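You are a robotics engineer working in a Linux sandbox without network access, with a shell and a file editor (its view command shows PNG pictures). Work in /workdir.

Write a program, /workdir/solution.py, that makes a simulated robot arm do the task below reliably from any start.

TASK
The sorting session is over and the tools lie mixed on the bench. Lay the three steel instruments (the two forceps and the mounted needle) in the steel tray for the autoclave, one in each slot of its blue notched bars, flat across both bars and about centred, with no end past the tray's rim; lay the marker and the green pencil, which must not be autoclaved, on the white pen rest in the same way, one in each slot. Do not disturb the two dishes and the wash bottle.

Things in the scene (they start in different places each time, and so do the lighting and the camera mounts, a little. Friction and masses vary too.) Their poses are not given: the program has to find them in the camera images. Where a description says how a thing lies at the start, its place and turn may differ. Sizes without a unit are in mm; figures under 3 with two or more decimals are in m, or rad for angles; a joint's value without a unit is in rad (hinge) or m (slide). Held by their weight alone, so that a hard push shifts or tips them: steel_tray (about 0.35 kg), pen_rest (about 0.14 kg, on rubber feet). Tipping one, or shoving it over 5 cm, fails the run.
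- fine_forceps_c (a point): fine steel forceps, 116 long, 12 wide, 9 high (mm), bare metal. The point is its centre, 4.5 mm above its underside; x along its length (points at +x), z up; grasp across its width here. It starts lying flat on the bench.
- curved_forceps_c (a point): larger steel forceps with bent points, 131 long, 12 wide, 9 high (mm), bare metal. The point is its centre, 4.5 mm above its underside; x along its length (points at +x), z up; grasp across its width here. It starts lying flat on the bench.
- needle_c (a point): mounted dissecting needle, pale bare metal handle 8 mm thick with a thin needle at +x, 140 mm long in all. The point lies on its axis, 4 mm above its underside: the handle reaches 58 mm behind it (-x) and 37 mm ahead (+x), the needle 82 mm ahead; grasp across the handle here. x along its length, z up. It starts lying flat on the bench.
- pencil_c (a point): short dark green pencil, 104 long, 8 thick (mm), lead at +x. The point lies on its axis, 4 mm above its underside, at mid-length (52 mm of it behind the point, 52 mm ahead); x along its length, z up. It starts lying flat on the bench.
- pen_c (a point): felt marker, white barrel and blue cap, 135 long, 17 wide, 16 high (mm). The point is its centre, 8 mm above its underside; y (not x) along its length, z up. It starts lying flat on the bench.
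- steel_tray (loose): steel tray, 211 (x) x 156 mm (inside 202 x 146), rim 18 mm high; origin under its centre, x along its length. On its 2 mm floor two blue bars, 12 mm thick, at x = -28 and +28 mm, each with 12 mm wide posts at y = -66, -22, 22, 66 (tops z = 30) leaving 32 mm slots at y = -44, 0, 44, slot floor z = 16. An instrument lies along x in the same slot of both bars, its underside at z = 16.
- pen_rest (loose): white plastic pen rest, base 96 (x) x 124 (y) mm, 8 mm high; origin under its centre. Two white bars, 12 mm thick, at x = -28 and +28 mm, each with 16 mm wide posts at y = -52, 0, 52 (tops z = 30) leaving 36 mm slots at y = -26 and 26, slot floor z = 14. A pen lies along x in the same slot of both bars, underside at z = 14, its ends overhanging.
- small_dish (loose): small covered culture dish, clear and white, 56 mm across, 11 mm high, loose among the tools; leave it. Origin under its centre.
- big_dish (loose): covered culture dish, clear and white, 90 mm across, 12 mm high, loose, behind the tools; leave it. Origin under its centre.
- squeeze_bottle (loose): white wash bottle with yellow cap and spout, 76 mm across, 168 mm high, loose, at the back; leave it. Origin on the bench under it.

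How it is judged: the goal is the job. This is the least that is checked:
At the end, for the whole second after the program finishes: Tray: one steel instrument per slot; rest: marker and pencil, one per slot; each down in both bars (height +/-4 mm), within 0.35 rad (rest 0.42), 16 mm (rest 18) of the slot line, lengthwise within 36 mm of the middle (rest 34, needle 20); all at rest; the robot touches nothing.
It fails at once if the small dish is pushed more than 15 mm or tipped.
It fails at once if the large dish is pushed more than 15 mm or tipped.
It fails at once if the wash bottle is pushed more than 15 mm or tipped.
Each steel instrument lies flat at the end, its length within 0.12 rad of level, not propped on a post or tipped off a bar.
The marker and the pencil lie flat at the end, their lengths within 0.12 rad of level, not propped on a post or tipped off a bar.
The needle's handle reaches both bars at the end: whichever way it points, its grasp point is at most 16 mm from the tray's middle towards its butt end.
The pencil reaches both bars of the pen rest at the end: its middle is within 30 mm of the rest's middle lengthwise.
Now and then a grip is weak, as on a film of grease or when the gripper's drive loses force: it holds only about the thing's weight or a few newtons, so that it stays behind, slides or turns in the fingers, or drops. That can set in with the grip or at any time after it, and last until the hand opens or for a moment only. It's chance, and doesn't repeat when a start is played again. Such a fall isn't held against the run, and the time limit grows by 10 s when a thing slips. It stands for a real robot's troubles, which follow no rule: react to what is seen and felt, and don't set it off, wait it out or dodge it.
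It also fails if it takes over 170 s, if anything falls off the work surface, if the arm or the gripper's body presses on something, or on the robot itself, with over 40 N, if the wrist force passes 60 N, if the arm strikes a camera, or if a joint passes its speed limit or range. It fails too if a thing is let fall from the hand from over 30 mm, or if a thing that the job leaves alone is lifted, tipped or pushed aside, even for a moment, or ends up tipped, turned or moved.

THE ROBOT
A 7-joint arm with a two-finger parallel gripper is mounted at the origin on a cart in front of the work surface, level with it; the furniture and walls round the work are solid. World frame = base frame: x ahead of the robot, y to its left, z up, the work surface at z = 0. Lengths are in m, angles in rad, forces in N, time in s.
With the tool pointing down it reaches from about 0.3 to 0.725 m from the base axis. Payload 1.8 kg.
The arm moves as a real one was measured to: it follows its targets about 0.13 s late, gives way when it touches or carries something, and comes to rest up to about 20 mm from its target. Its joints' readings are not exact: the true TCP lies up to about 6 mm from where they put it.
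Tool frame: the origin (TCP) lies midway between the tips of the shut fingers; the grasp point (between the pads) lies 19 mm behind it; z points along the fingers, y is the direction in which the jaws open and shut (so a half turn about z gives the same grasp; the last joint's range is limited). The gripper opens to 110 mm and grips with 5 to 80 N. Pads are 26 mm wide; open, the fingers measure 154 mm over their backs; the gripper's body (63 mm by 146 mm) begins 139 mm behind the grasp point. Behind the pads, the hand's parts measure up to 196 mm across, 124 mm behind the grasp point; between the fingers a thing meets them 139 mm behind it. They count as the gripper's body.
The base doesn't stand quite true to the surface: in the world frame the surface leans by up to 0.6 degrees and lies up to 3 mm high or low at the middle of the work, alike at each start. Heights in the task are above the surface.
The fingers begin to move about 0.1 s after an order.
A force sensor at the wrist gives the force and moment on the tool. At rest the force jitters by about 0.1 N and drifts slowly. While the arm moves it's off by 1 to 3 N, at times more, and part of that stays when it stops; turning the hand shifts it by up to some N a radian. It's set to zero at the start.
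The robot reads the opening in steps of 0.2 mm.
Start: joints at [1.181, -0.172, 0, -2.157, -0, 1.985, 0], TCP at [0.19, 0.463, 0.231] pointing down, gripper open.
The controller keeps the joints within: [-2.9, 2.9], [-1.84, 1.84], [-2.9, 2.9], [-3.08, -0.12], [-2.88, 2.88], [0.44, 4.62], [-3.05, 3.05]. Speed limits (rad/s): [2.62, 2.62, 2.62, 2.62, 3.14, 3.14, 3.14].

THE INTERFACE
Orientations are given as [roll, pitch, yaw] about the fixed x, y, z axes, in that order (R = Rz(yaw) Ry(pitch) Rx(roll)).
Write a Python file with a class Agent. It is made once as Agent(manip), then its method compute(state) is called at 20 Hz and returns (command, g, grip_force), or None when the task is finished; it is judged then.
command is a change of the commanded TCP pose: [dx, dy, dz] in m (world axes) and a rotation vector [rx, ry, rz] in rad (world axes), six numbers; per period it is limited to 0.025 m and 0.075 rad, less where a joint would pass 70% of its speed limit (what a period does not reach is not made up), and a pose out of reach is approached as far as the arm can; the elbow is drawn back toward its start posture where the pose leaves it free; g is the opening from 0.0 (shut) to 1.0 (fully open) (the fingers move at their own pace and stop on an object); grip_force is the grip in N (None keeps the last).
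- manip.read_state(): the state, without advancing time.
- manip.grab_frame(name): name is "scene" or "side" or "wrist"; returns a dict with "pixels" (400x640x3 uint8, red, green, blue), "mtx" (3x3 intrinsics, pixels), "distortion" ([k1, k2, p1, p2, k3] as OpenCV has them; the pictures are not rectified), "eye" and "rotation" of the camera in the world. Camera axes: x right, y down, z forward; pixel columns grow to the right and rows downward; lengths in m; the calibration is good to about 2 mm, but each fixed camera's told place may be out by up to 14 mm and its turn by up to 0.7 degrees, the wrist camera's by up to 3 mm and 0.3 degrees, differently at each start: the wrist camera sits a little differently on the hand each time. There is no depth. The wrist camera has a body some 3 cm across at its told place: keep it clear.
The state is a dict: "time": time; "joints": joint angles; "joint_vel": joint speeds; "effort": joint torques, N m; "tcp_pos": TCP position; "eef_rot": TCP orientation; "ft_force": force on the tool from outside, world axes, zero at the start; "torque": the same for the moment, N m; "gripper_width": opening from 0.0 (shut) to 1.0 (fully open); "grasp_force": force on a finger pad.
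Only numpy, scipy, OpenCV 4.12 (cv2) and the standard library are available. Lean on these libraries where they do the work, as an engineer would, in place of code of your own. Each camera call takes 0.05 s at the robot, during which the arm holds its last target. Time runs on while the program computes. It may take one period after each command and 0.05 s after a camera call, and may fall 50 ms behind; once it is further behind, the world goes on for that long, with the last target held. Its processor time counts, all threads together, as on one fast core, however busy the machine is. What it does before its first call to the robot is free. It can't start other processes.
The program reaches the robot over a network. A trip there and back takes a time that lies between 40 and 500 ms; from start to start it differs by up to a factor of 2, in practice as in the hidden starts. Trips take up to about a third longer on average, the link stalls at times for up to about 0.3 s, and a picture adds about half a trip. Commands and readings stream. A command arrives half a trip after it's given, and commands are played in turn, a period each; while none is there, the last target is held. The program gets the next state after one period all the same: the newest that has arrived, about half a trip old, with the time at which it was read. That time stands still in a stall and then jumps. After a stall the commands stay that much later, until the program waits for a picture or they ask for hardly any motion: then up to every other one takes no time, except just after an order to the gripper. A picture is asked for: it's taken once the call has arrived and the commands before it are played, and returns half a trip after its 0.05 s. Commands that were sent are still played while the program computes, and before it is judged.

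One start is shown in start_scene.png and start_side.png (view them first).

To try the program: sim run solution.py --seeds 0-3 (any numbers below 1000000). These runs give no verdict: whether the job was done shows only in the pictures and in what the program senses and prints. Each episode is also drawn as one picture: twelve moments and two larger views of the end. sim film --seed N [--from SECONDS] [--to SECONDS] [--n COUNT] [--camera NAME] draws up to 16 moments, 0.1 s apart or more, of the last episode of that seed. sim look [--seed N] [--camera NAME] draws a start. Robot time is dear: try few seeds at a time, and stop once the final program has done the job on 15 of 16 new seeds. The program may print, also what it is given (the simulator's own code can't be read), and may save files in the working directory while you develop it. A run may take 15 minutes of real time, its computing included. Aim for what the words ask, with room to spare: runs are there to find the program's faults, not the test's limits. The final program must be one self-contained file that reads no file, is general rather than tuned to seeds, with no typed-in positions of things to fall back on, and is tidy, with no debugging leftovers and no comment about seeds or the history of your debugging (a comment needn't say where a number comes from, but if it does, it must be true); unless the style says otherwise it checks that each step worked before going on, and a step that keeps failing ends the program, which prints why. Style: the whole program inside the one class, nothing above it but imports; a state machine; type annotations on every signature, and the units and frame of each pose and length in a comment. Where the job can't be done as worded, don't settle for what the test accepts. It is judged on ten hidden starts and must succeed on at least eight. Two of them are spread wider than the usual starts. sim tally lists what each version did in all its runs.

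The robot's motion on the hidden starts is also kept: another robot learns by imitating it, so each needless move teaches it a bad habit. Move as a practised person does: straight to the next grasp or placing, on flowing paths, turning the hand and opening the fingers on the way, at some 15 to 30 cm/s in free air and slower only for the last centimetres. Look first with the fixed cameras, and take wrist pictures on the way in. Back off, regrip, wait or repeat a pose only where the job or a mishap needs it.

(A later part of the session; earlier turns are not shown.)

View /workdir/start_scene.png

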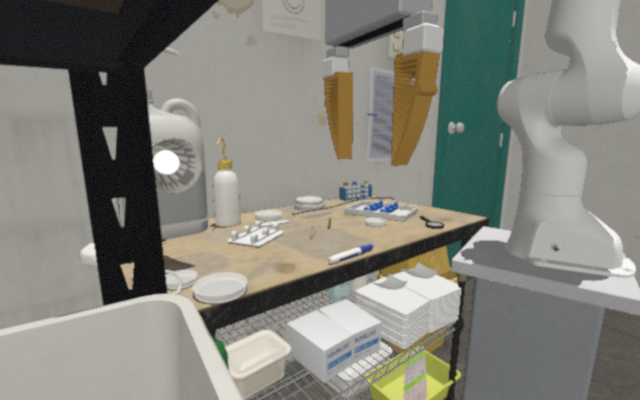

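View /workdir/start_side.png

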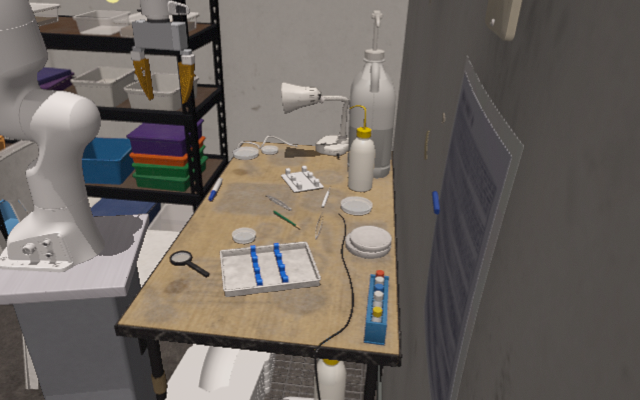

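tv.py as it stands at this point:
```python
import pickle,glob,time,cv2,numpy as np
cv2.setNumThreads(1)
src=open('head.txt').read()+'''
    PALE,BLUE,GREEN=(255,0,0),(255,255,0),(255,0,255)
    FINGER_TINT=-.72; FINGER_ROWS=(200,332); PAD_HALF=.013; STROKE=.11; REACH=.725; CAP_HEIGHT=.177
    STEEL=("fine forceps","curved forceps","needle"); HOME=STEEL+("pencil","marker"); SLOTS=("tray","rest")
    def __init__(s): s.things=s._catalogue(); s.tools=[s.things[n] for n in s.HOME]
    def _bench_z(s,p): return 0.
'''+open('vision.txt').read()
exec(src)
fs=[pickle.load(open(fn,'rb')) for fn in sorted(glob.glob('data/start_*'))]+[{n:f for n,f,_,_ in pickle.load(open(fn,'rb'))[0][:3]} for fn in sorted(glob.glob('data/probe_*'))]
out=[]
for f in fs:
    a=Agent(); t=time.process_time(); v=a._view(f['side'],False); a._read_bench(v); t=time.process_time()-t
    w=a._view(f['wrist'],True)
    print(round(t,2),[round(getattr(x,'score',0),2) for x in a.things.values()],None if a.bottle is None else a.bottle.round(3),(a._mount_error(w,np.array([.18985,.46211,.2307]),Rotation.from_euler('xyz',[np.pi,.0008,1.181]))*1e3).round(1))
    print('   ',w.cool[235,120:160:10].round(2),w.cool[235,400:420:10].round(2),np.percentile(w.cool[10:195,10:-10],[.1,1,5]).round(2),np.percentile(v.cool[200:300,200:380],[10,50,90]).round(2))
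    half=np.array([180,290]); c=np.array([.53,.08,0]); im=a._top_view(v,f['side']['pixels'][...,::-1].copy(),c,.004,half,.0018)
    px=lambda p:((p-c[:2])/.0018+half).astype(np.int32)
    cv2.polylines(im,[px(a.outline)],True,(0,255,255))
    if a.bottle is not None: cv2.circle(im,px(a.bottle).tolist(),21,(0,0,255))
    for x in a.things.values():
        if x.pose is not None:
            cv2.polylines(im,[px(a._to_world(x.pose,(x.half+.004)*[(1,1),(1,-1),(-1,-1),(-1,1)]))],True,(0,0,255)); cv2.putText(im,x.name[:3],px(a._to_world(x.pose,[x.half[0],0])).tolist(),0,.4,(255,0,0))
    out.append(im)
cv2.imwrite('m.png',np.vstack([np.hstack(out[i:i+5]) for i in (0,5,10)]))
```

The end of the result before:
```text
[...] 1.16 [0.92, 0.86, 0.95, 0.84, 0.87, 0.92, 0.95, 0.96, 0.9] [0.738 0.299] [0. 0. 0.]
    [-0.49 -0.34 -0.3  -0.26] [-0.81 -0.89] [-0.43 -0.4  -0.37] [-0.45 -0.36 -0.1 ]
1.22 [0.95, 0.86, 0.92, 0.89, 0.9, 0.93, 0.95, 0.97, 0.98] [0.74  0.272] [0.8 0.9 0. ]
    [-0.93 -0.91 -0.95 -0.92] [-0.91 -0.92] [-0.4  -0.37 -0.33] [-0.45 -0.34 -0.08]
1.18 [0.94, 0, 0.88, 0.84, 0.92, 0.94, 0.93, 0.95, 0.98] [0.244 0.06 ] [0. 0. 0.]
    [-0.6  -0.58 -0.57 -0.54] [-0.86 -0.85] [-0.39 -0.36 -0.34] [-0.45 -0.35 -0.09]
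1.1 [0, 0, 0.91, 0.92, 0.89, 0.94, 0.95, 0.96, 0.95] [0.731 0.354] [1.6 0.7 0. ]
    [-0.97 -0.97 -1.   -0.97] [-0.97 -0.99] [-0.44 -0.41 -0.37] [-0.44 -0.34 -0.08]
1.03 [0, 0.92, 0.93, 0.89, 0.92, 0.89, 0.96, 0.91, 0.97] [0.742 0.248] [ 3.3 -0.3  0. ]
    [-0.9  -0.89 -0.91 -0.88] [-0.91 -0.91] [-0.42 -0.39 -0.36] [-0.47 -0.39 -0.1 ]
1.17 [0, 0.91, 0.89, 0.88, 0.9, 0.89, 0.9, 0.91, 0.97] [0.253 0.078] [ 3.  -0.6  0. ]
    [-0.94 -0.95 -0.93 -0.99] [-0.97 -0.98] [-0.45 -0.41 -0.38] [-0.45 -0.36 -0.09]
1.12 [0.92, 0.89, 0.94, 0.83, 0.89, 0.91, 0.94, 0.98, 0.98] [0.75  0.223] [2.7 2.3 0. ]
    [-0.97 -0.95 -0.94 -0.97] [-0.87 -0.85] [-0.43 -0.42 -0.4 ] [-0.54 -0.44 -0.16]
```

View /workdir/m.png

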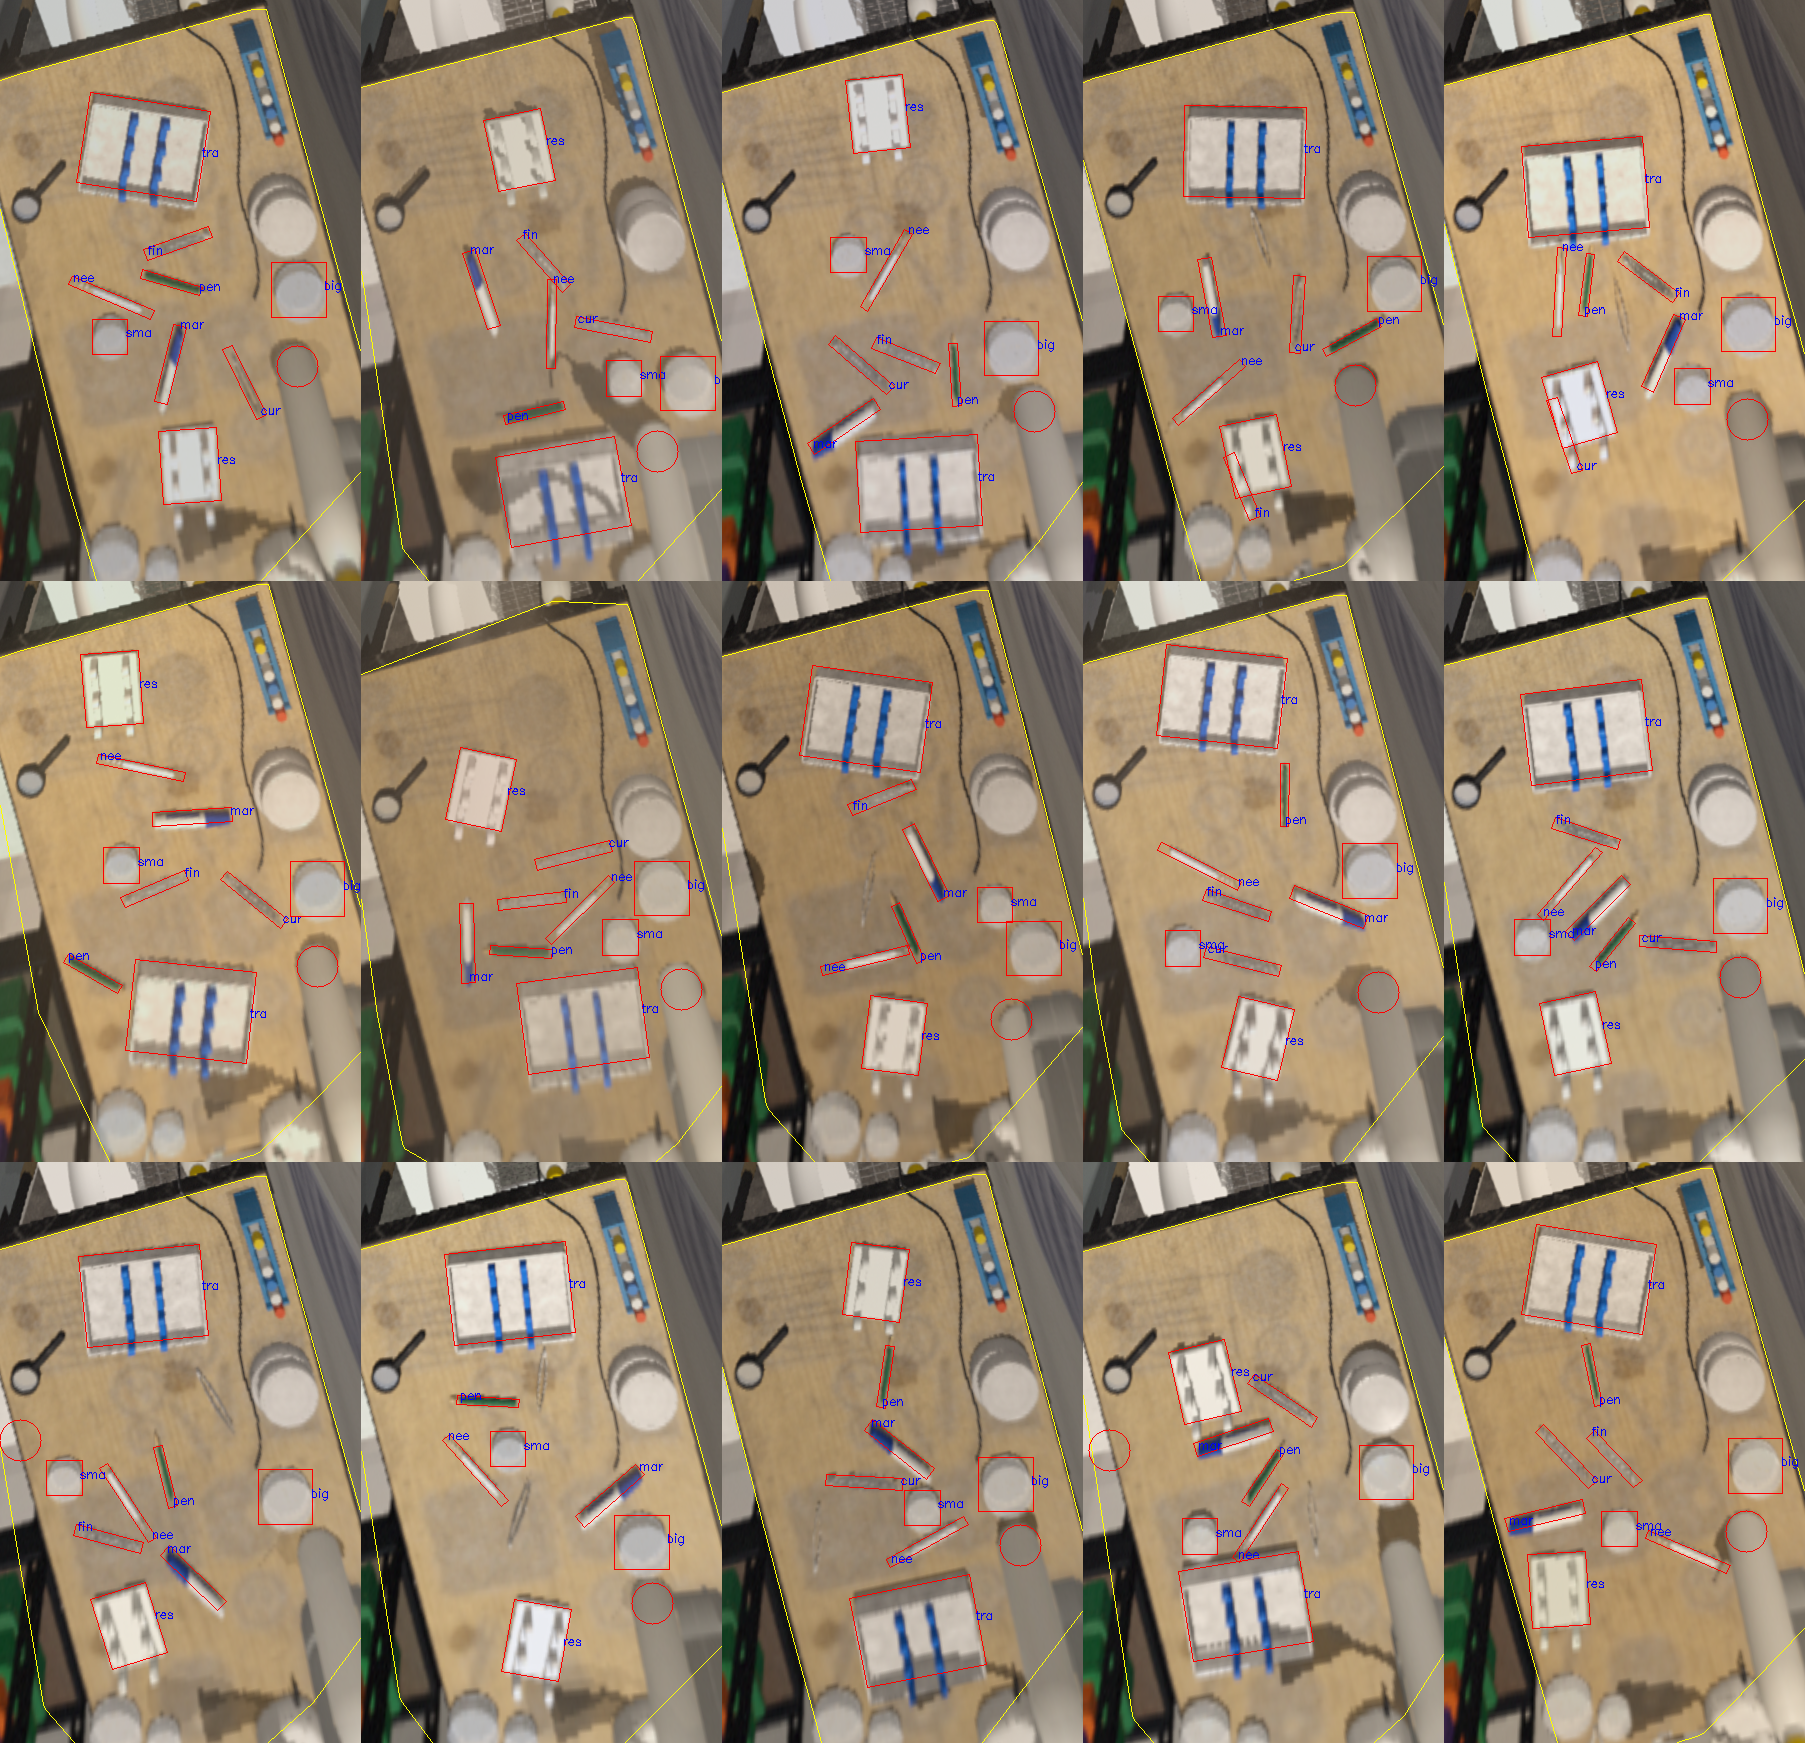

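```bash
cd /workdir; python3 - <<'E'
s=open('vision.txt').read()
def rep(a,b):
    global s
    assert s.count(a)==1,a
    s=s.replace(a,b)
def between(a,b,new):
    global s
    i=s.index(a); j=s.index(b,i); s=s[:i]+new+s[j:]
rep('''            "fine forceps": self._forceps(116),
            "curved forceps": self._forceps(131),''','''            "first forceps": forceps[0],
            "second forceps": forceps[0],''')
rep('''        parts = {
''','''        forceps = [self._forceps(131), self._forceps(116)]
        parts = {
''')
rep('''                name=name, parts=shape,
''','''                name=name, parts=shape,
                variants=forceps if "forceps" in name else [shape],
''')
between('    def _view(','        maps = cv2.merge','''    @staticmethod
    def _view(frame: dict) -> SimpleNamespace:
        """Turn a camera frame into colour-ratio maps, which shadows leave almost unchanged."""
        mtx = np.array(frame["mtx"], float)
        pixels = cv2.undistort(frame["pixels"], mtx, np.array(frame["distortion"], float))
        red, green, blue = cv2.split(cv2.log(pixels.astype(np.float32) + 4))
        cool = blue - red  # low on the wood and the fingers, near zero on steel and white
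        valid = np.zeros(cool.shape, np.float32)
        valid[4:-4, 6:-6] = 1
''')
between('            rows, cols = np.nonzero(view.cool','    def _top_view','''            window = view.cool[v:v + 32, u:u + 32]
            if np.percentile(window, 8) > self.FINGER_TINT - 0.1:  # washed out by glare
                continue
            rows, cols = np.nonzero(window < self.FINGER_TINT)
            k = np.argmin(side * cols + rows)
            ray = hand.inv().apply(self._ray(view, u + cols[k] - side, v + rows[k] - 1))
            shift = corner - (eye - ray * eye[2] / ray[2])
            if np.linalg.norm(shift) < 0.006:
                shifts.append(shift)
        return np.mean(shifts, axis=0) if shifts else np.zeros(3)

    def _mask_hand(self, view: SimpleNamespace) -> None:
        """Mark the fingers, and the tool between them, as not valid in a wrist picture."""
        gap = 500 * self.width  # half the opening, mm
        # A finger's cross-sections in the tool frame: z and thickness, mm.
        sections = ((0, 2), (-38, 25), (-75, 44), (-150, 46))
        solids = [np.vstack([self._box(-14, 14, side * gap, side * (gap + thick), z, z)
                             for z, thick in sections]) for side in (-1, 1)]
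        if self.holding:
            solids.append(self._box(-90, 90, -gap - 2, gap + 2, -2 * gap, 2))
        hidden = np.zeros(view.cool.shape, np.uint8)
        for solid in solids:
            pixels = (solid - self.eye_in_hand) @ self.rot_in_hand @ view.mtx.T
            dots = np.round(pixels[:, :2] / pixels[:, 2:]).astype(np.int32)
            cv2.fillConvexPoly(hidden, cv2.convexHull(dots), 1)
        hidden[view.cool < self.FINGER_TINT] = 1
        view.maps[cv2.dilate(hidden, np.ones((5, 5), np.uint8)) > 0, 3] = 0

    def _in_sight(self, view: SimpleNamespace, thing: SimpleNamespace) -> float:
        """The share of a thing's expected footprint that shows in the view."""
        half = np.ceil(thing.half / 0.005).astype(int)
        return self._top_view(view, view.maps, thing.pose, thing.base, half, 0.005)[..., 3].mean()

''')
rep('''               reach: Any, turns: np.ndarray, cell: float) -> tuple[float, np.ndarray]:''','''               reach: Any, turns: np.ndarray, cell: float,
               parts: Optional[list] = None) -> tuple[float, np.ndarray]:''')
rep("self._render(thing.parts, eye, np.array([0, 0, turn]), z, half, cell)","self._render(parts or thing.parts, eye, np.array([0, 0, turn]), z, half, cell)")
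between('        yaws = np.linspace(0, np.pi, 24','    def _coincide','''        blades = cv2.morphologyEx(fine[..., 0], cv2.MORPH_TOPHAT, np.ones((5, 5), np.uint8))
        blades = np.minimum(3 * cv2.pyrDown(blades), 0.4) * (ridge > 0)
        found = self._bars_in(ridge, frame, cell, count)
        return found + [pose for pose in self._bars_in(blades, frame, cell, count)
                        if not any(self._coincide(pose, other) for other in found)]

    def _bars_in(self, ridge: np.ndarray, frame: np.ndarray, cell: float,
                 count: int) -> list[np.ndarray]:
        """World poses of the brightest tool-sized bars in a top view centred on the pose frame."""
        half = np.array(ridge.shape[::-1]) // 2
        yaws = np.linspace(0, np.pi, 24, endpoint=False)
        side = int(2 * np.hypot(*half)) + 1
        answers = []
        for yaw in yaws:
            spin = cv2.getRotationMatrix2D(half.astype(float), np.degrees(yaw), 1)
            spin[:, 2] += side // 2 - half
            bar = cv2.blur(cv2.warpAffine(ridge, spin, (side, side)), (9, 3))
            bar -= np.maximum(np.roll(bar, 6, 0), np.roll(bar, -6, 0))
            bar = np.minimum(bar, np.minimum(np.roll(bar, 9, 1), np.roll(bar, -9, 1)))
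            answers.append(cv2.warpAffine(bar, spin, ridge.shape[::-1],
                                          flags=cv2.INTER_LINEAR | cv2.WARP_INVERSE_MAP))
        answers = np.array(answers)
        best = answers.max(axis=0)
        found = []
        while len(found) < count and best.max() > 0.03:
            row, col = np.unravel_index(best.argmax(), best.shape)
            yaw = yaws[answers[:, row, col].argmax()]
            ends = self._to_world(np.array([col, row, yaw]), [(-0.06 / cell, 0), (0.06 / cell, 0)])
            cv2.line(best, *np.round(ends).astype(int).tolist(), 0, 7)
            xy = self._to_world(frame, ((col, row) - half) * cell)  # m, world
            if np.linalg.norm(xy) < self.REACH + 0.04:
                found.append(np.r_[xy, frame[2] + yaw])
        return found

    def _fit_streak(self, view: SimpleNamespace, tool: SimpleNamespace,
                    streak: np.ndarray) -> tuple[float, np.ndarray, list]:
        """Score, world pose and parts of a tool laid on a streak, the way round that fits best."""
        score, pose, parts = 0.0, streak, tool.parts
        for flip in (0, np.pi):
            rough, guess = self._match(view, tool, streak + [0, 0, flip], (0.036, 0.008),
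                                       np.zeros(1), 0.002)
            for variant in tool.variants if rough > 0.3 else ():
                fit = self._match(view, tool, guess, (0.012, 0.004), np.linspace(-0.06, 0.06, 3),
                                  0.002, variant)
                if fit[0] > score:
                    (score, pose), parts = fit, variant
        if tool.name in self.STEEL:  # black things, such as a cable, are as colourless as steel
            light = self._top_view(view, view.light, pose, 0.004, np.array([15, 8]), 0.002)
            profile = np.median(light, axis=1)
            if profile[6:11].mean() < min(profile[0], profile[-1]) - 0.5:
                score = 0.0
        return score, pose, parts

    def _identify(self, view: SimpleNamespace, tools: list, streaks: list, least: float) -> list:
        """Give each tool the free streak that fits it best, if that scores over least."""
        pairs = list(itertools.product(tools, [s for s in streaks if not self._taken(s)]))
        fits = [self._fit_streak(view, tool, streak) for tool, streak in pairs]
        found = []
        for k in np.argsort([-fit[0] for fit in fits]):
            (score, pose, parts), tool = fits[k], pairs[k][0]
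            if score > least and tool.pose is None and not self._taken(pose):
                tool.pose, tool.parts, tool.score = pose, parts, score
                found.append(tool)
        return found

    def _taken(self, pose: np.ndarray, asking: Optional[SimpleNamespace] = None) -> bool:
        """Whether a tool other than the one asking is known to lie at the world pose."""
        return any(tool is not asking and tool.pose is not None and self._coincide(pose, tool.pose)
                   for tool in self.tools)

    def _refit(self, view: SimpleNamespace, thing: SimpleNamespace) -> bool:
        """Measure a thing anew in a wrist picture; False if it isn't about where expected."""
        slim = thing.name in self.HOME
        turns = np.linspace(-1, 1, 3) if slim or thing.name in self.SLOTS else np.zeros(1)
        pose, parts = thing.pose, thing.parts
        if not thing.exact:
            _, pose = self._match(view, thing, pose, 0.036, 0.09 * turns, 0.002 if slim else 0.003)
            if slim:
                _, pose, parts = self._fit_streak(view, thing, pose)
        score, pose = self._match(view, thing, pose, 0.009, 0.035 * turns,
                                  0.0012 if slim else 0.002, parts)
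        thing.score = score
        if score < 0.68 or (slim and self._taken(pose, thing)):
            return False
        if not self.registered:  # the side camera's error is much the same for all it saw
            self.registered = True
            shift = np.r_[(pose - thing.pose)[:2], 0.0]  # m, world
            self.bottle = self.bottle + shift[:2]
            for other in self.things.values():
                if other.pose is not None:
                    other.pose = other.pose + shift
        thing.pose, thing.parts, thing.exact = pose, parts, True
        return True

    def _study(self, view: SimpleNamespace) -> Generator[None, None, None]:
        """Use a wrist picture, a little in each period, for things not yet well located."""
        for thing in self.things.values():
            if thing.pose is not None and not thing.exact and self._in_sight(view, thing) > 0.9:
                yield
                if not self._refit(view, thing) and thing.name in self.HOME \\
                        and thing is not self.tool:
                    thing.pose = None
        missing = [t for t in self.tools if t.pose is None and t is not self.tool]
        if missing:
            yield
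            for streak in self._streaks(view, self._gaze(view), (0.22, 0.22), 5):
                yield
                for tool in self._identify(view, missing, [streak], 0.68):
                    yield
                    if self._in_sight(view, tool) > 0.9 and not self._refit(view, tool):
                        tool.pose = None

    @staticmethod
    def _gaze(view: SimpleNamespace) -> np.ndarray:
        """Where (m, world) the camera's axis meets the bench."""
        return view.eye - view.rot[:, 2] * view.eye[2] / view.rot[2, 2]

''')
rep("if self._inside_bench(xy) > 0.02 and len(body) and body.min() > -0.4:","at_back = xy[0] > self.outline[:, 0].mean() and self._inside_bench(xy) > -0.03\n            if at_back and len(body) and np.abs(body).max() < 0.4:")
rep("self._streaks(view, middle, size, 10), 0.5)","self._streaks(view, middle, size, 7), 0.55)")
rep('''        self._identify(view, self.tools, self._streaks(view, middle, size, 7), 0.55)''','''        holders = [self.things[name] for name in self.SLOTS if self.things[name].pose is not None]
        streaks = [streak for streak in self._streaks(view, middle, size, 8)
                   if not any(self._over(holder, streak, 0.015) for holder in holders)]
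        self._identify(view, self.tools, streaks, 0.55)

    def _over(self, thing: SimpleNamespace, point: np.ndarray, margin: float) -> bool:
        """Whether the world point (m) is within margin (m) of a thing's bounding rectangle."""
        return bool((np.abs(self._to_local(thing.pose, point[:2])) < thing.half + margin).all())''')
open('vision.txt','w').write(s)
s=open('tv.py').read()
s=s.replace(",False)",")").replace("['wrist'],True)","['wrist'])")
s='\n'.join(l for l in s.split('\n') if 'w.cool[235' not in l)
open('tv.py','w').write(s)
E
python3 tv.py
```

```bash
cd /workdir; cat > main.txt <<'E'
    """Lays the steel instruments in the tray, and the marker and the pencil on the pen rest.

    A state machine runs SURVEY, then CHOOSE, APPROACH, GRASP, CARRY and PLACE for each tool,
    CHECK when a holder is full, SEARCH when a tool is not where it should be, and FINISH. A
    state is a generator that yields once per control period and returns the next state's name.

    Lengths are in m and angles in rad unless a comment says mm. "World" is the robot's base
    frame. A thing's pose is (x, y, yaw) in the world. A hand pose is the TCP's (x, y, z) in the
    world, the hand's tilt about the world's x and y axes, and its yaw.
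    """

    PERIOD = 0.05           # s
    STEEL = ("first forceps", "second forceps", "needle")
    HOME = {**dict.fromkeys(STEEL, "tray"), "pencil": "rest", "marker": "rest"}
    SLOTS = {"tray": (-0.044, 0.0, 0.044), "rest": (-0.026, 0.026)}  # m, y in the holder's frame
    SLOT_FLOOR = {"tray": 0.016, "rest": 0.014}  # m above the bench
    FLOOR = {"tray": 0.002, "rest": 0.008}       # m above the bench
    POST_TOP = 0.030        # m above the bench
    CAP_HEIGHT = 0.177      # m above the bench, of the wash bottle's yellow cap

    STROKE = 0.110          # m, the gripper's full opening
    PAD_HALF = 0.013        # m, half a pad's width along the tool frame's x
    GRIP = 30.0             # N
    REACH = 0.725           # m from the base axis
    CARRY_Z = 0.072         # m, TCP above the bench in transit
    SEARCH_Z = 0.17         # m, TCP above the bench when looking for a tool
    SPEED = 0.28            # m/s in free air
    CREEP = 0.03            # m/s just before touching
    TURN_SPEED = 1.25       # rad/s
    TOUCH = 3.0             # N of upward force that mean contact
    MAX_TRIES = 6           # per tool
    TIME_LIMIT = 160.0      # s, after which no new tool is begun

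    PALE, BLUE, GREEN = (255, 0, 0), (255, 255, 0), (255, 0, 255)  # paints, as the maps see them
    FINGER_TINT = -0.7      # log(blue / red) under which a pixel is the fingers' orange

    def __init__(self, manip: Any) -> None:
        cv2.setNumThreads(1)
        self.manip = manip
        self.things = self._catalogue()
        self.tools = [self.things[name] for name in self.HOME]
        self.outline = None          # corners of the bench top, m, world
        self.bottle = None           # the wash bottle's x, y, m, world
        self.touches = []            # TCP positions where the fingers met the bench, m, world
        self.registered = False      # whether the side camera's error has been taken out
        self.mount = np.zeros(3)     # correction of the wrist camera's told place, m, tool frame
        self.eye_in_hand = None      # the wrist camera's place, m, tool frame
        self.rot_in_hand = None      # rotation from the wrist camera's axes to the tool frame

        self.tool = None             # the tool being worked on
        self.grasp = None            # how it is to be taken
        self.holding = False
        self.hint = None             # where a lost tool was last known to be, m, world x, y

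        self.time = 0.0              # s, of the newest reading
        self.hand = None             # measured hand pose
        self.width = self.STROKE     # measured opening, m
        self.force = np.zeros(3)     # N, world
        self.aim = None              # hand pose wanted now
        self.sent = None             # hand pose commanded
        self.history = deque(maxlen=16)  # hand poses commanded in the last periods
        self.lag = 6                 # periods from a command until the readings show it
        self.sag = np.zeros(6)       # measured minus commanded hand pose, once settled
        self.in_air = True
        self.plan = np.zeros((0, 6))  # changes of the aim for the coming periods
        self.opening = self.STROKE   # commanded opening, m
        self.chores = iter(())       # picture work spread over the periods

        self.states = {"SURVEY": self._survey, "CHOOSE": self._choose, "APPROACH": self._approach,
                       "GRASP": self._grasp, "CARRY": self._carry, "PLACE": self._place,
                       "CHECK": self._check, "SEARCH": self._search, "FINISH": self._finish}
        self.state = "SURVEY"
        self.activity = self.states[self.state]()

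    def compute(self, state: dict) -> Optional[tuple[np.ndarray, float, float]]:
        """Advance the state machine by one control period."""
        self._sense(state)
        next(self.chores, None)
        while True:
            try:
                next(self.activity)
                return self._command(), self.opening / self.STROKE, self.GRIP
            except StopIteration as end:
                self.state = end.value
                if self.state == "DONE":
                    return None
                self.activity = self.states[self.state]()

E
cat > states.txt <<'E'
    # ------------------------------------------------------------------ states

    def _survey(self) -> Generator[None, None, str]:
        """Calibrate the wrist camera on the fingertips and read the bench from the side camera."""
        self.aim, self.sent = self.hand.copy(), self.hand.copy()
        self.history.extend([self.sent] * self.history.maxlen)
        view, turn = self._view(self.manip.grab_frame("wrist")), self._orientation(self.hand)
        self.mount = self._mount_error(view, self.hand[:3], turn)
        self.eye_in_hand = turn.inv().apply(view.eye - self.hand[:3]) + self.mount
        self.rot_in_hand = turn.inv().as_matrix() @ view.rot
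        for _ in range(3):
            self._read_bench(self._view(self.manip.grab_frame("side")))
            if self.bottle is not None and all(self.things[n].pose is not None for n in self.SLOTS):
                return "CHOOSE"
            yield
        return self._give_up("the tray, the pen rest or the wash bottle can't be seen")

    def _choose(self) -> Generator[None, None, str]:
        """Pick the tool that begins the shortest round through all that are left."""
        yield from self.chores
        left = [tool for tool in self.tools if tool.slot is None]
        if not left:
            print("All five tools lie in their slots.")
            return "FINISH"
        if self.time > self.TIME_LIMIT:
            return self._give_up("the time is up")
        seen = [tool for tool in left if tool.pose is not None]
        self.tool = min(itertools.permutations(seen), key=self._round_length)[0] if seen else left[0]
        return "APPROACH" if seen else "SEARCH"

    def _approach(self) -> Generator[None, None, str]:
        """Go above the tool, shaping the hand on the way, and measure it with the wrist camera."""
        tool = self.tool
        tool.tries += 1
        if tool.tries > self.MAX_TRIES:
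            return self._give_up(f"the {tool.name} failed {self.MAX_TRIES} times")
        for _ in range(3):
            self.grasp = self._plan_grasp(tool)
            self._travel(self._raised(self.grasp.pose, self.CARRY_Z))
            while len(self.plan) > 2:
                if self.aim[2] > self._bench_z(self.aim) + 0.05:
                    self.opening = self.grasp.opening
                yield
            view = self._look()
            if not self._refit(view, tool):
                tool.exact = False
                if not self._refit(view, tool):
                    return self._lost("is not where it was seen")
            if self._in_sight(view, tool) > 0.6:
                break
        self.grasp = self._plan_grasp(tool)
        return "GRASP"

    def _grasp(self) -> Generator[None, None, str]:
        """Lower the fingertips to the surface on both sides of the tool and close them."""
        tool, grasp = self.tool, self.grasp
        self.opening = grasp.opening
        self._travel(np.r_[grasp.pose[:2], self._goal()[2], grasp.pose[3:]])
        floor = grasp.pose[2]  # m, world
        touched = yield from self._lower(floor, floor + tool.height + 0.012, (0.006, 0.004))
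        self.opening = 0.0
        yield from self._await_fingers()
        if abs(self.width - tool.width) > 0.004:
            return self._lost(f"was missed (opening {1000 * self.width:.1f} mm)")
        if touched and abs(self.hand[2] - floor) < (0.005 if self.touches else 0.012):
            self.touches.append(self.hand[:3].copy())
        grasp.lift = self.hand[2] - self._bench_z(self.hand)
        grasp.ahead = self._to_local(self.hand[[0, 1, 5]], tool.pose[:2])[0]
        grasp.turn = np.pi * round((tool.pose[2] - self.hand[5]) / np.pi)
        self.holding, tool.pose = True, None
        return "CARRY"

    def _carry(self) -> Generator[None, None, str]:
        """Take the tool to a free slot, feeling all the way that it is still held."""
        holder = self.things[self.HOME[self.tool.name]]
        self.grasp.slot = self._free_slot(holder)
        self._travel(self._raised(self._plan_release(holder), self.CARRY_Z))
        while len(self.plan) > 2:
            if self._dropped():
                return self._lost("slipped out")
            yield
        view = self._look()
        if not self._refit(view, holder):
            holder.exact = False
            if not self._refit(view, holder):
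                print(f"The {holder.name} was not recognised from above.")
        return "PLACE"

    def _place(self) -> Generator[None, None, str]:
        """Lower the tool until the bars bear it, and let go."""
        tool, grasp = self.tool, self.grasp
        holder = self.things[self.HOME[tool.name]]
        pose = self._plan_release(holder)
        self._travel(np.r_[pose[:2], self._goal()[2], pose[3:]])
        yield from self._lower(pose[2], pose[2] + 0.024, (0.004, 0.004))
        if self._dropped():
            return self._lost("slipped out")
        self.opening, self.holding = tool.width + 0.012, False
        yield from self._await_fingers()
        tool.slot, tool.base = grasp.slot, self.SLOT_FLOOR[holder.name]
        tool.pose = np.r_[self._to_world(self.hand[[0, 1, 5]], [grasp.ahead, 0]),
                          self.hand[5] + grasp.turn]
        return "CHECK"

    def _check(self) -> Generator[None, None, str]:
        self._travel(self._raised(self.aim, self.CARRY_Z))
        while len(self.plan) > 0:
            if self.aim[2] > 0.045:
                self.opening = 0.035
            yield
        self._look()
        return "CHOOSE"

    def _search(self) -> Generator[None, None, str]:
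        tool = self.tool
        a, b = self.things["tray"].pose[:2], self.things["rest"].pose[:2]
        spots = ([self.hint] if self.hint is not None else []) + [0.7 * a + 0.3 * b, 0.3 * a + 0.7 * b]
        self.hint = None
        self.opening = 0.03
        for spot in spots:
            self._travel(np.r_[spot - [0.04, 0], self.SEARCH_Z, 0, 0, 0])
            while len(self.plan):
                if self.aim[2] > 0.06:
                    self.opening = 0.11
                yield
            view = self._look()
            if self._identify(view, [tool], self._streaks(view, self._gaze(view), (0.25, 0.25), 6), 0.6):
                return "APPROACH"
        return self._give_up(f"the {tool.name} can't be found")

    def _finish(self) -> Generator[None, None, str]:
        """Come to rest clear of everything."""
        if self._goal()[2] < self._bench_z(self.aim) + self.CARRY_Z - 0.01:
            self._travel(self._raised(self._goal(), self.CARRY_Z))
        while len(self.plan):
            yield
        return "DONE"

    def _give_up(self, reason: str) -> str:
        """Say why the job ends early; returns the next state."""
        print(f"Stopping: {reason}.")
        return "FINISH"

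    def _lost(self, how: str) -> str:
        """Forget where the current tool is and brake; returns the next state."""
        tool = self.tool
        print(f"{self.time:.1f} s: the {tool.name} {how}; looking for it.")
        self.hint = self.hand[:2].copy()
        self.holding, tool.pose, tool.exact, tool.slot, tool.base = False, None, False, None, 0.0
        self.plan = self.plan[:6] * np.linspace(1, 0, 6)[:len(self.plan), None]
        return "SEARCH"

E
cat > plan.txt <<'E'
    # ------------------------------------------------------------------ planning

    def _bench_z(self, point: np.ndarray) -> float:
        """The bench's height (m, world) under a world point, from the touches made so far."""
        if not self.touches:
            return 0.0
        touches = np.array(self.touches)
        nearness = 1 / (((touches[:, :2] - point[:2]) ** 2).sum(axis=1) + 0.03 ** 2)
        return float(np.average(touches[:, 2], weights=nearness))

    def _raised(self, pose: np.ndarray, height: float) -> np.ndarray:
        """The hand pose with its TCP at height (m) above the bench."""
        return np.r_[pose[:2], self._bench_z(pose) + height, pose[3:]]

    def _round_length(self, order: Sequence[SimpleNamespace]) -> float:
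        """Distance (m) that the hand covers to put the tools away in this order."""
        stops = [self.aim[:2]]
        for tool in order:
            stops += [tool.pose[:2], self.things[self.HOME[tool.name]].pose[:2]]
        return float(np.linalg.norm(np.diff(stops, axis=0), axis=1).sum())

    def _free_slot(self, holder: SimpleNamespace) -> int:
        """The holder's farthest free slot, so that no tool is carried over one already laid."""
        used = {tool.slot for tool in self.tools if self.HOME[tool.name] == holder.name}
        slots = self.SLOTS[holder.name]
        side = self._to_local(holder.pose, self.aim[:2])[1]  # m, holder's frame
        return max((abs(y - side), k) for k, y in enumerate(slots) if k not in used)[1]

    def _edges(self, tool: SimpleNamespace) -> np.ndarray:
        """Points (m; world x, y, height above the bench) on the top edges of all other things."""
        points = []
        for thing in self.things.values():
            if thing is tool or thing.pose is None or not self._over(thing, tool.pose, 0.08):
                continue
            for part, _ in thing.parts:
                hull = cv2.convexHull(part[:, :2].astype(np.float32))[:, 0]
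                ring = np.vstack([hull, hull[:1]])
                run = np.r_[0, np.cumsum(np.linalg.norm(np.diff(ring, axis=0), axis=1))]
                at = np.arange(0, run[-1], 0.003)
                points.append(self._to_world(thing.pose, np.column_stack([
                    np.interp(at, run, ring[:, 0]), np.interp(at, run, ring[:, 1]),
                    np.full(len(at), thing.base + part[:, 2].max())])))
        return np.vstack(points) if points else np.zeros((0, 3))

    def _plan_grasp(self, tool: SimpleNamespace) -> SimpleNamespace:
        """Choose the spot along the tool and the opening that leave the fingers most room."""
        edges = self._to_local(tool.pose, self._edges(tool))  # m, tool's frame
        options = []
        for along, play in itertools.product(np.arange(-0.012, 0.013, 0.004), (0.011, 0.008, 0.006)):
            back = tool.width / 2 + play + 0.002 + 0.6 * edges[:, 2]  # the fingers are wedges
            room = np.maximum(np.abs(edges[:, 0] - along) - self.PAD_HALF,
                              np.abs(edges[:, 1]) - back).min(initial=0.006)
            options.append((room - 0.15 * abs(along) + 0.7 * play, along, play))
        _, along, play = max(options)
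        xy = self._to_world(tool.pose, [along, 0])
        home = self.things[self.HOME[tool.name]].pose[2]
        pose = self._pose_for(np.r_[xy, self._bench_z(xy)], tool.pose[2], home)
        return SimpleNamespace(pose=pose, opening=tool.width + 2 * play)

    def _plan_release(self, holder: SimpleNamespace) -> np.ndarray:
        """Hand pose that lays the held tool in its slot, with the fingers between the bars."""
        grasp = self.grasp
        xy = self._to_world(holder.pose, [0, self.SLOTS[holder.name][grasp.slot]])
        z = self._bench_z(xy) + self.SLOT_FLOOR[holder.name] + grasp.lift
        pose = self._pose_for(np.r_[xy, z], holder.pose[2], holder.pose[2])
        pose[:2] = self._to_world(pose[[0, 1, 5]], [-np.clip(grasp.ahead, -0.002, 0.002), 0])
        return pose

    def _pose_for(self, tcp: np.ndarray, line: float, after: float) -> np.ndarray:
        """Hand pose at tcp (m, world) with the jaws across the direction line (rad, world).

        It takes the least turning on the way to the yaw after, and leans only to spare the bottle.
        """
        bearing = np.arctan2(tcp[1], tcp[0])
        nearest = bearing + self._wrap(line - bearing, np.pi)
        poses, costs = [], []
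        for yaw, lean in itertools.product(nearest + np.pi * np.array([-1, 0, 1]),
                                           (0, -0.1, 0.1, -0.2, 0.2)):
            if abs(yaw - bearing) < 2.85:  # within the last joint's range
                pose = np.r_[tcp, lean * np.cos(yaw), lean * np.sin(yaw), yaw]
                poses.append(pose)
                costs.append(abs(yaw - self._goal()[5]) + 0.9 * abs(yaw - after) + 8 * abs(lean)
                             + 300 * max(0.0, 0.012 - self._bottle_room(pose[None])[0]))
        return poses[int(np.argmin(costs))]

    def _bottle_room(self, poses: np.ndarray) -> np.ndarray:
        """For each hand pose, the level distance (m) from the hand and its load to the bottle."""
        gap = 0.06  # m, tool frame's y, to the back of a finger's root
        marks = [(x, y, z) for x in (-0.032, 0, 0.032) for y in (-0.073, -0.036, 0, 0.036, 0.073)
                 for z in (-0.158, -0.22)]  # m, tool frame
        marks += [(0, -gap, -0.075), (0, gap, -0.075), self.eye_in_hand + [0.015, 0, 0]]
        if self.holding:
            marks += [(s * self.tool.half[0], 0, 0) for s in (-1, -0.5, 0.5, 1)]
        world = np.einsum("pij,mj->pmi", self._orientation(poses).as_matrix(), np.array(marks))
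        apart = np.linalg.norm(world[..., :2] + poses[:, None, :2] - self.bottle, axis=2)
        return apart.min(axis=1) - 0.045  # the radius covers the body and the spout

    # ------------------------------------------------------------------ motion

    @staticmethod
    def _orientation(pose: np.ndarray) -> Rotation:
        """Rotation from the tool frame to the world, for one hand pose or an array of them."""
        turn = pose[..., 3:]
        return (Rotation.from_rotvec(turn * [1, 1, 0]) * Rotation.from_rotvec(turn * [0, 0, 1])
                * Rotation.from_rotvec([np.pi, 0, 0]))

    def _sense(self, state: dict) -> None:
        """Take in a reading, and learn from it how far the arm stays from its targets."""
        fresh = state["time"] > self.time
        turn = Rotation.from_euler("xyz", state["eef_rot"])
        tilt, _ = Rotation.align_vectors(turn.apply([0, 0, 1]), [0, 0, -1])
        ahead = (tilt.inv() * turn).apply([1, 0, 0])
        about = 0.0 if self.sent is None else self.sent[5]
        yaw = about + self._wrap(np.arctan2(ahead[1], ahead[0]) - about)
        self.hand = np.r_[state["tcp_pos"], tilt.as_rotvec()[:2], yaw]
        self.time, self.width = state["time"], state["gripper_width"] * self.STROKE
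        self.force, self.squeeze = np.array(state["ft_force"]), state["grasp_force"]
        if fresh and self.in_air and self.history:
            # The delay is not known exactly: count only what no nearby command explains.
            due = np.array(self.history)[-self.lag - 3:-self.lag + 2]
            target = self.hand - self.sag
            unexplained = target - np.clip(target, due.min(axis=0), due.max(axis=0))
            limit = np.array([0.02, 0.02, 0.015, 0.04, 0.04, 0.05])  # m and rad
            step = np.clip(0.3 * unexplained, -limit / 15, limit / 15)
            self.sag = np.clip(self.sag + step, -limit, limit)

    def _command(self) -> np.ndarray:
        """The next period's change of the commanded pose: m and a rotation vector, world axes."""
        if len(self.plan):
            self.aim, self.plan = self.aim + self.plan[0], self.plan[1:]
        step = self.aim - self.sag - self.sent
        step[:3] /= max(1.0, np.linalg.norm(step[:3]) / 0.02)
        step[3:] /= max(1.0, np.linalg.norm(step[3:]) / 0.072)
        before, self.sent = self.sent, self.sent + step
        self.history.append(self.sent)
        turn = self._orientation(self.sent) * self._orientation(before).inv()
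        return np.r_[step[:3], turn.as_rotvec()]

    def _goal(self) -> np.ndarray:
        """The hand pose at which the planned motion ends."""
        return self.aim + self.plan.sum(axis=0)

    def _progress(self, seconds: float) -> np.ndarray:
        """Share of a stroke done after each period: seconds at full speed, eased at both ends."""
        ramp = np.hanning(int(np.clip(6 + 12 * seconds, 7, 11)))[1:-1]
        speed = np.convolve(np.ones(max(1, int(np.ceil(seconds / self.PERIOD)))), ramp)
        return np.cumsum(speed)[:, None] / speed.sum()

    def _blend(self, path: np.ndarray, start: int) -> None:
        """Add a path of hand pose offsets to the plan, beginning start periods from now."""
        end = start + len(path)
        self.plan = np.pad(self.plan, ((0, max(0, end - len(self.plan))), (0, 0)))
        self.plan[start:end] += np.diff(path, axis=0, prepend=0)

    def _travel(self, pose: np.ndarray) -> None:
        """Plan a flowing move to a hand pose: up and out first, and bowed round the bottle."""
        origin, start = self._goal(), 0
        clear = self._bench_z(origin) + self.POST_TOP  # m, world
        if origin[2] < clear < pose[2]:
            rise = self._progress((pose[2] - origin[2]) / self.SPEED) * (pose - origin) * np.eye(6)[2]
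            self._blend(rise, 0)
            start = int(np.argmax(origin[2] + rise[:, 2] > clear))
            origin = origin + rise[-1]
        change = pose - origin
        swing = np.arctan2(pose[1], pose[0]) - np.arctan2(origin[1], origin[0])  # rad, of the base
        share = self._progress(max(np.linalg.norm(change[:3]) / self.SPEED,
                                   np.linalg.norm(change[3:]) / self.TURN_SPEED,
                                   abs(change[5] - swing) / (1.4 * self.TURN_SPEED)))
        away = (origin + change / 2)[:2] - self.bottle
        away = np.r_[away / np.linalg.norm(away), np.zeros(4)]
        for bow in np.arange(0, 0.11, 0.02):  # m
            path = share * change + 4 * share * (1 - share) * bow * away
            room = self._bottle_room(origin + path)
            if room.min() > min(0.025, room[0] - 0.003, room[-1] - 0.003):
                break
        self._blend(path, start)

    def _lower(self, floor: float, gate: float,
               slack: Sequence[float]) -> Generator[None, None, bool]:
        """Descend until contact, expected at the TCP height floor (m, world); True if felt.

        The hand passes the height gate (m, world) only once it is within slack (m, tool frame's
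        x and y) of its goal.
        """
        brake = 0.6  # m/s^2
        speed, lined_up, deadline = 0.0, False, self.time + 3.0
        loads = deque([self.force[2]], maxlen=12)  # N, felt in free air
        while self.aim[2] > floor - 0.03 and not self._dropped():
            goal = self._goal()
            miss = np.abs(self._to_local(goal[[0, 1, 5]], self.hand[:2]))
            lined_up |= self.time > deadline or (all(miss < slack)
                                                 and abs(self.hand[5] - goal[5]) < 0.05)
            near = self.hand[2] < floor + 0.012
            if self.force[2] - np.median(loads) > (1 if near else 2) * self.TOUCH \
                    and self.hand[2] < gate + 0.01:
                self.aim[2] = self.hand[2] - 0.001
                self.in_air = False
                return True
            if not near:
                loads.append(self.force[2])
            self.in_air = self.hand[2] > floor + 0.004
            left = max(0.0, self.aim[2] - (floor + 0.004 if lined_up else gate))  # m
            fastest = min(np.sqrt(2 * brake * left), left / (2 * self.PERIOD), 0.16)
            speed = min(max(fastest, self.CREEP * lined_up), speed + brake * self.PERIOD)
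            self.aim[2] -= speed * self.PERIOD
            yield
        return False

    def _await_fingers(self) -> Generator[None, None, None]:
        """Wait until the fingers have carried out the last order."""
        first, deadline = self.width, self.time + 1.5
        closing = self.opening < first
        while self.time < deadline:
            before, then = self.width, self.time
            yield
            if closing and self.time > then and first - self.width > 0.002 \
                    and abs(self.width - before) < 0.0005:
                break
            if not closing and self.width > (first + self.opening) / 2:
                break

    def _dropped(self) -> bool:
        """Whether the fingers have shut on nothing while they should hold the tool."""
        return self.holding and self.width < 0.004

    def _look(self) -> SimpleNamespace:
        """Take a wrist picture; what else it shows is studied during the next periods."""
        asked = self.manip.read_state()["time"]
        view = self._view(self.manip.grab_frame("wrist"))
        state = self.manip.read_state()
        waited = round((state["time"] - asked) / self.PERIOD)
        self.history.extend([self.sent] * waited)
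        self.waits.append(waited)
        self.lag = int(np.clip(np.median(self.waits) + 2, 4, 13))
        self._sense(state)
        view.eye += view.rot @ self.rot_in_hand.T @ self.mount
        self._mask_hand(view)
        self.chores = self._study(view)
        return view

E
python3 - <<'E'
s=open('vision.txt').read()
s=s.replace('''                height=corners[:, 2].max(),               # m
''','''                width=np.ptp(corners[:, 1]),              # m
                height=corners[:, 2].max(),               # m
''')
open('vision.txt','w').write(s)
s=open('main.txt').read()
s=s.replace("        self.lag = 6 ","        self.waits = []              # periods that each wrist picture took\n        self.lag = 6 ")
open('main.txt','w').write(s)
s=open('plan.txt').read()
s=s.replace("        if fresh and self.in_air and","        self.in_air |= self.hand[2] > self._bench_z(self.hand) + 0.045\n        if fresh and self.in_air and")
open('plan.txt','w').write(s)
E
cat > dbg.txt <<'E'

import pickle as _pk, time as _tm, traceback as _tb
_Base=Agent
class _M:
    def __init__(s,m,a): s.m=m; s.a=a
    def read_state(s): return s.m.read_state()
    def grab_frame(s,n):
        f=s.m.grab_frame(n); a=s.a
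        a.frames.append(dict(n=n,f=f,st=s.m.read_state(),state=a.state,tool=a.tool and a.tool.name,holding=a.holding,touches=list(a.touches),
            things={k:dict(pose=None if t.pose is None else t.pose.copy(),base=t.base,exact=t.exact,slot=t.slot,parts=t.parts) for k,t in a.things.items()}))
        return f
class Agent(_Base):
    def __init__(s,m):
        s.frames=[]; s.log=[]; s.ev=[]; super().__init__(_M(m,s))
    def _refit(s,v,t):
        p=t.pose.copy(); e=t.exact; t0=_tm.process_time(); r=super()._refit(v,t)
        s.ev.append('%.2f   refit f%d %s ex%d ok%d sc%.2f sight%.2f d=%s %dms'%(s.time,len(s.frames)-1,t.name,e,r,s.lastscore,s._in_sight(v,t),((t.pose-p)*1000).round(1),1000*(_tm.process_time()-t0))); return r
    def _match(s,*a,**k):
        r=super()._match(*a,**k); s.lastscore=r[0]; return r
    def compute(s,st):
        b=s.state; t0=_tm.process_time()
        try: r=super().compute(st)
        except Exception: print(_tb.format_exc()); r=None
        r=s.tamper(r)
        if s.state!=b: s.ev.append('%.2f %s %s hand=%s err=%s w=%.1f'%(s.time,s.state,s.tool and s.tool.name,s.hand.round(3),((s.hand-s.aim)*1000).round(1),s.width*1000))
        s.log.append(dict(st=st,state=s.state,aim=s.aim.copy(),sent=s.sent.copy(),hand=s.hand.copy(),sag=s.sag.copy(),op=s.opening,cpu=_tm.process_time()-t0))
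        if r is None:
            s.manip.grab_frame('side')
            k='%05d'%(s.frames[1]['f']['pixels'].sum()%100000); print('LOG',k)
            _pk.dump(dict(frames=s.frames,log=s.log,ev=s.ev,cal={n:getattr(s,n) for n in('mount','eye_in_hand','rot_in_hand','outline','bottle')}),open('data/run_%s.pkl'%k,'wb'))
        return r
    def tamper(s,r): return r
E
cat > build.sh <<'E'
cat head.txt main.txt states.txt plan.txt vision.txt > solution.py; cat solution.py dbg.txt > debug.py
E
sh build.sh; sim run debug.py --seeds 0
```

```text
Traceback (most recent call last):
  File "/workdir/tv.py", line 14, in <module>
    a=Agent(); t=time.process_time(); v=a._view(f['side']); a._read_bench(v); t=time.process_time()-t
  File "<string>", line 17, in __init__
KeyError: 'fine forceps'
```

```text
seed 0: ran (63.36 s, 2.61 s of it while the program computed)
  peaks (forces smoothed over 0.04 s; joint_speed as a share of its limit): {'wrist_N': 29.25, 'joint_speed': 0.46}
  printed:
    3.7 s: the first forceps is not where it was seen; looking for it.
    36.5 s: the marker was missed (opening 12.3 mm); looking for it.
    41.1 s: the marker was missed (opening 12.2 mm); looking for it.
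    45.8 s: the marker was missed (opening 12.2 mm); looking for it.
    50.7 s: the marker was missed (opening 12.2 mm); looking for it.
    55.5 s: the marker was missed (opening 12.2 mm); looking for it.
    60.0 s: the marker was missed (opening 12.2 mm); looking for it.
    Stopping: the marker failed 6 times.
    LOG 41085
seed 0 drawn, picture: /workdir/pics/film_16_0.png
1 run
```

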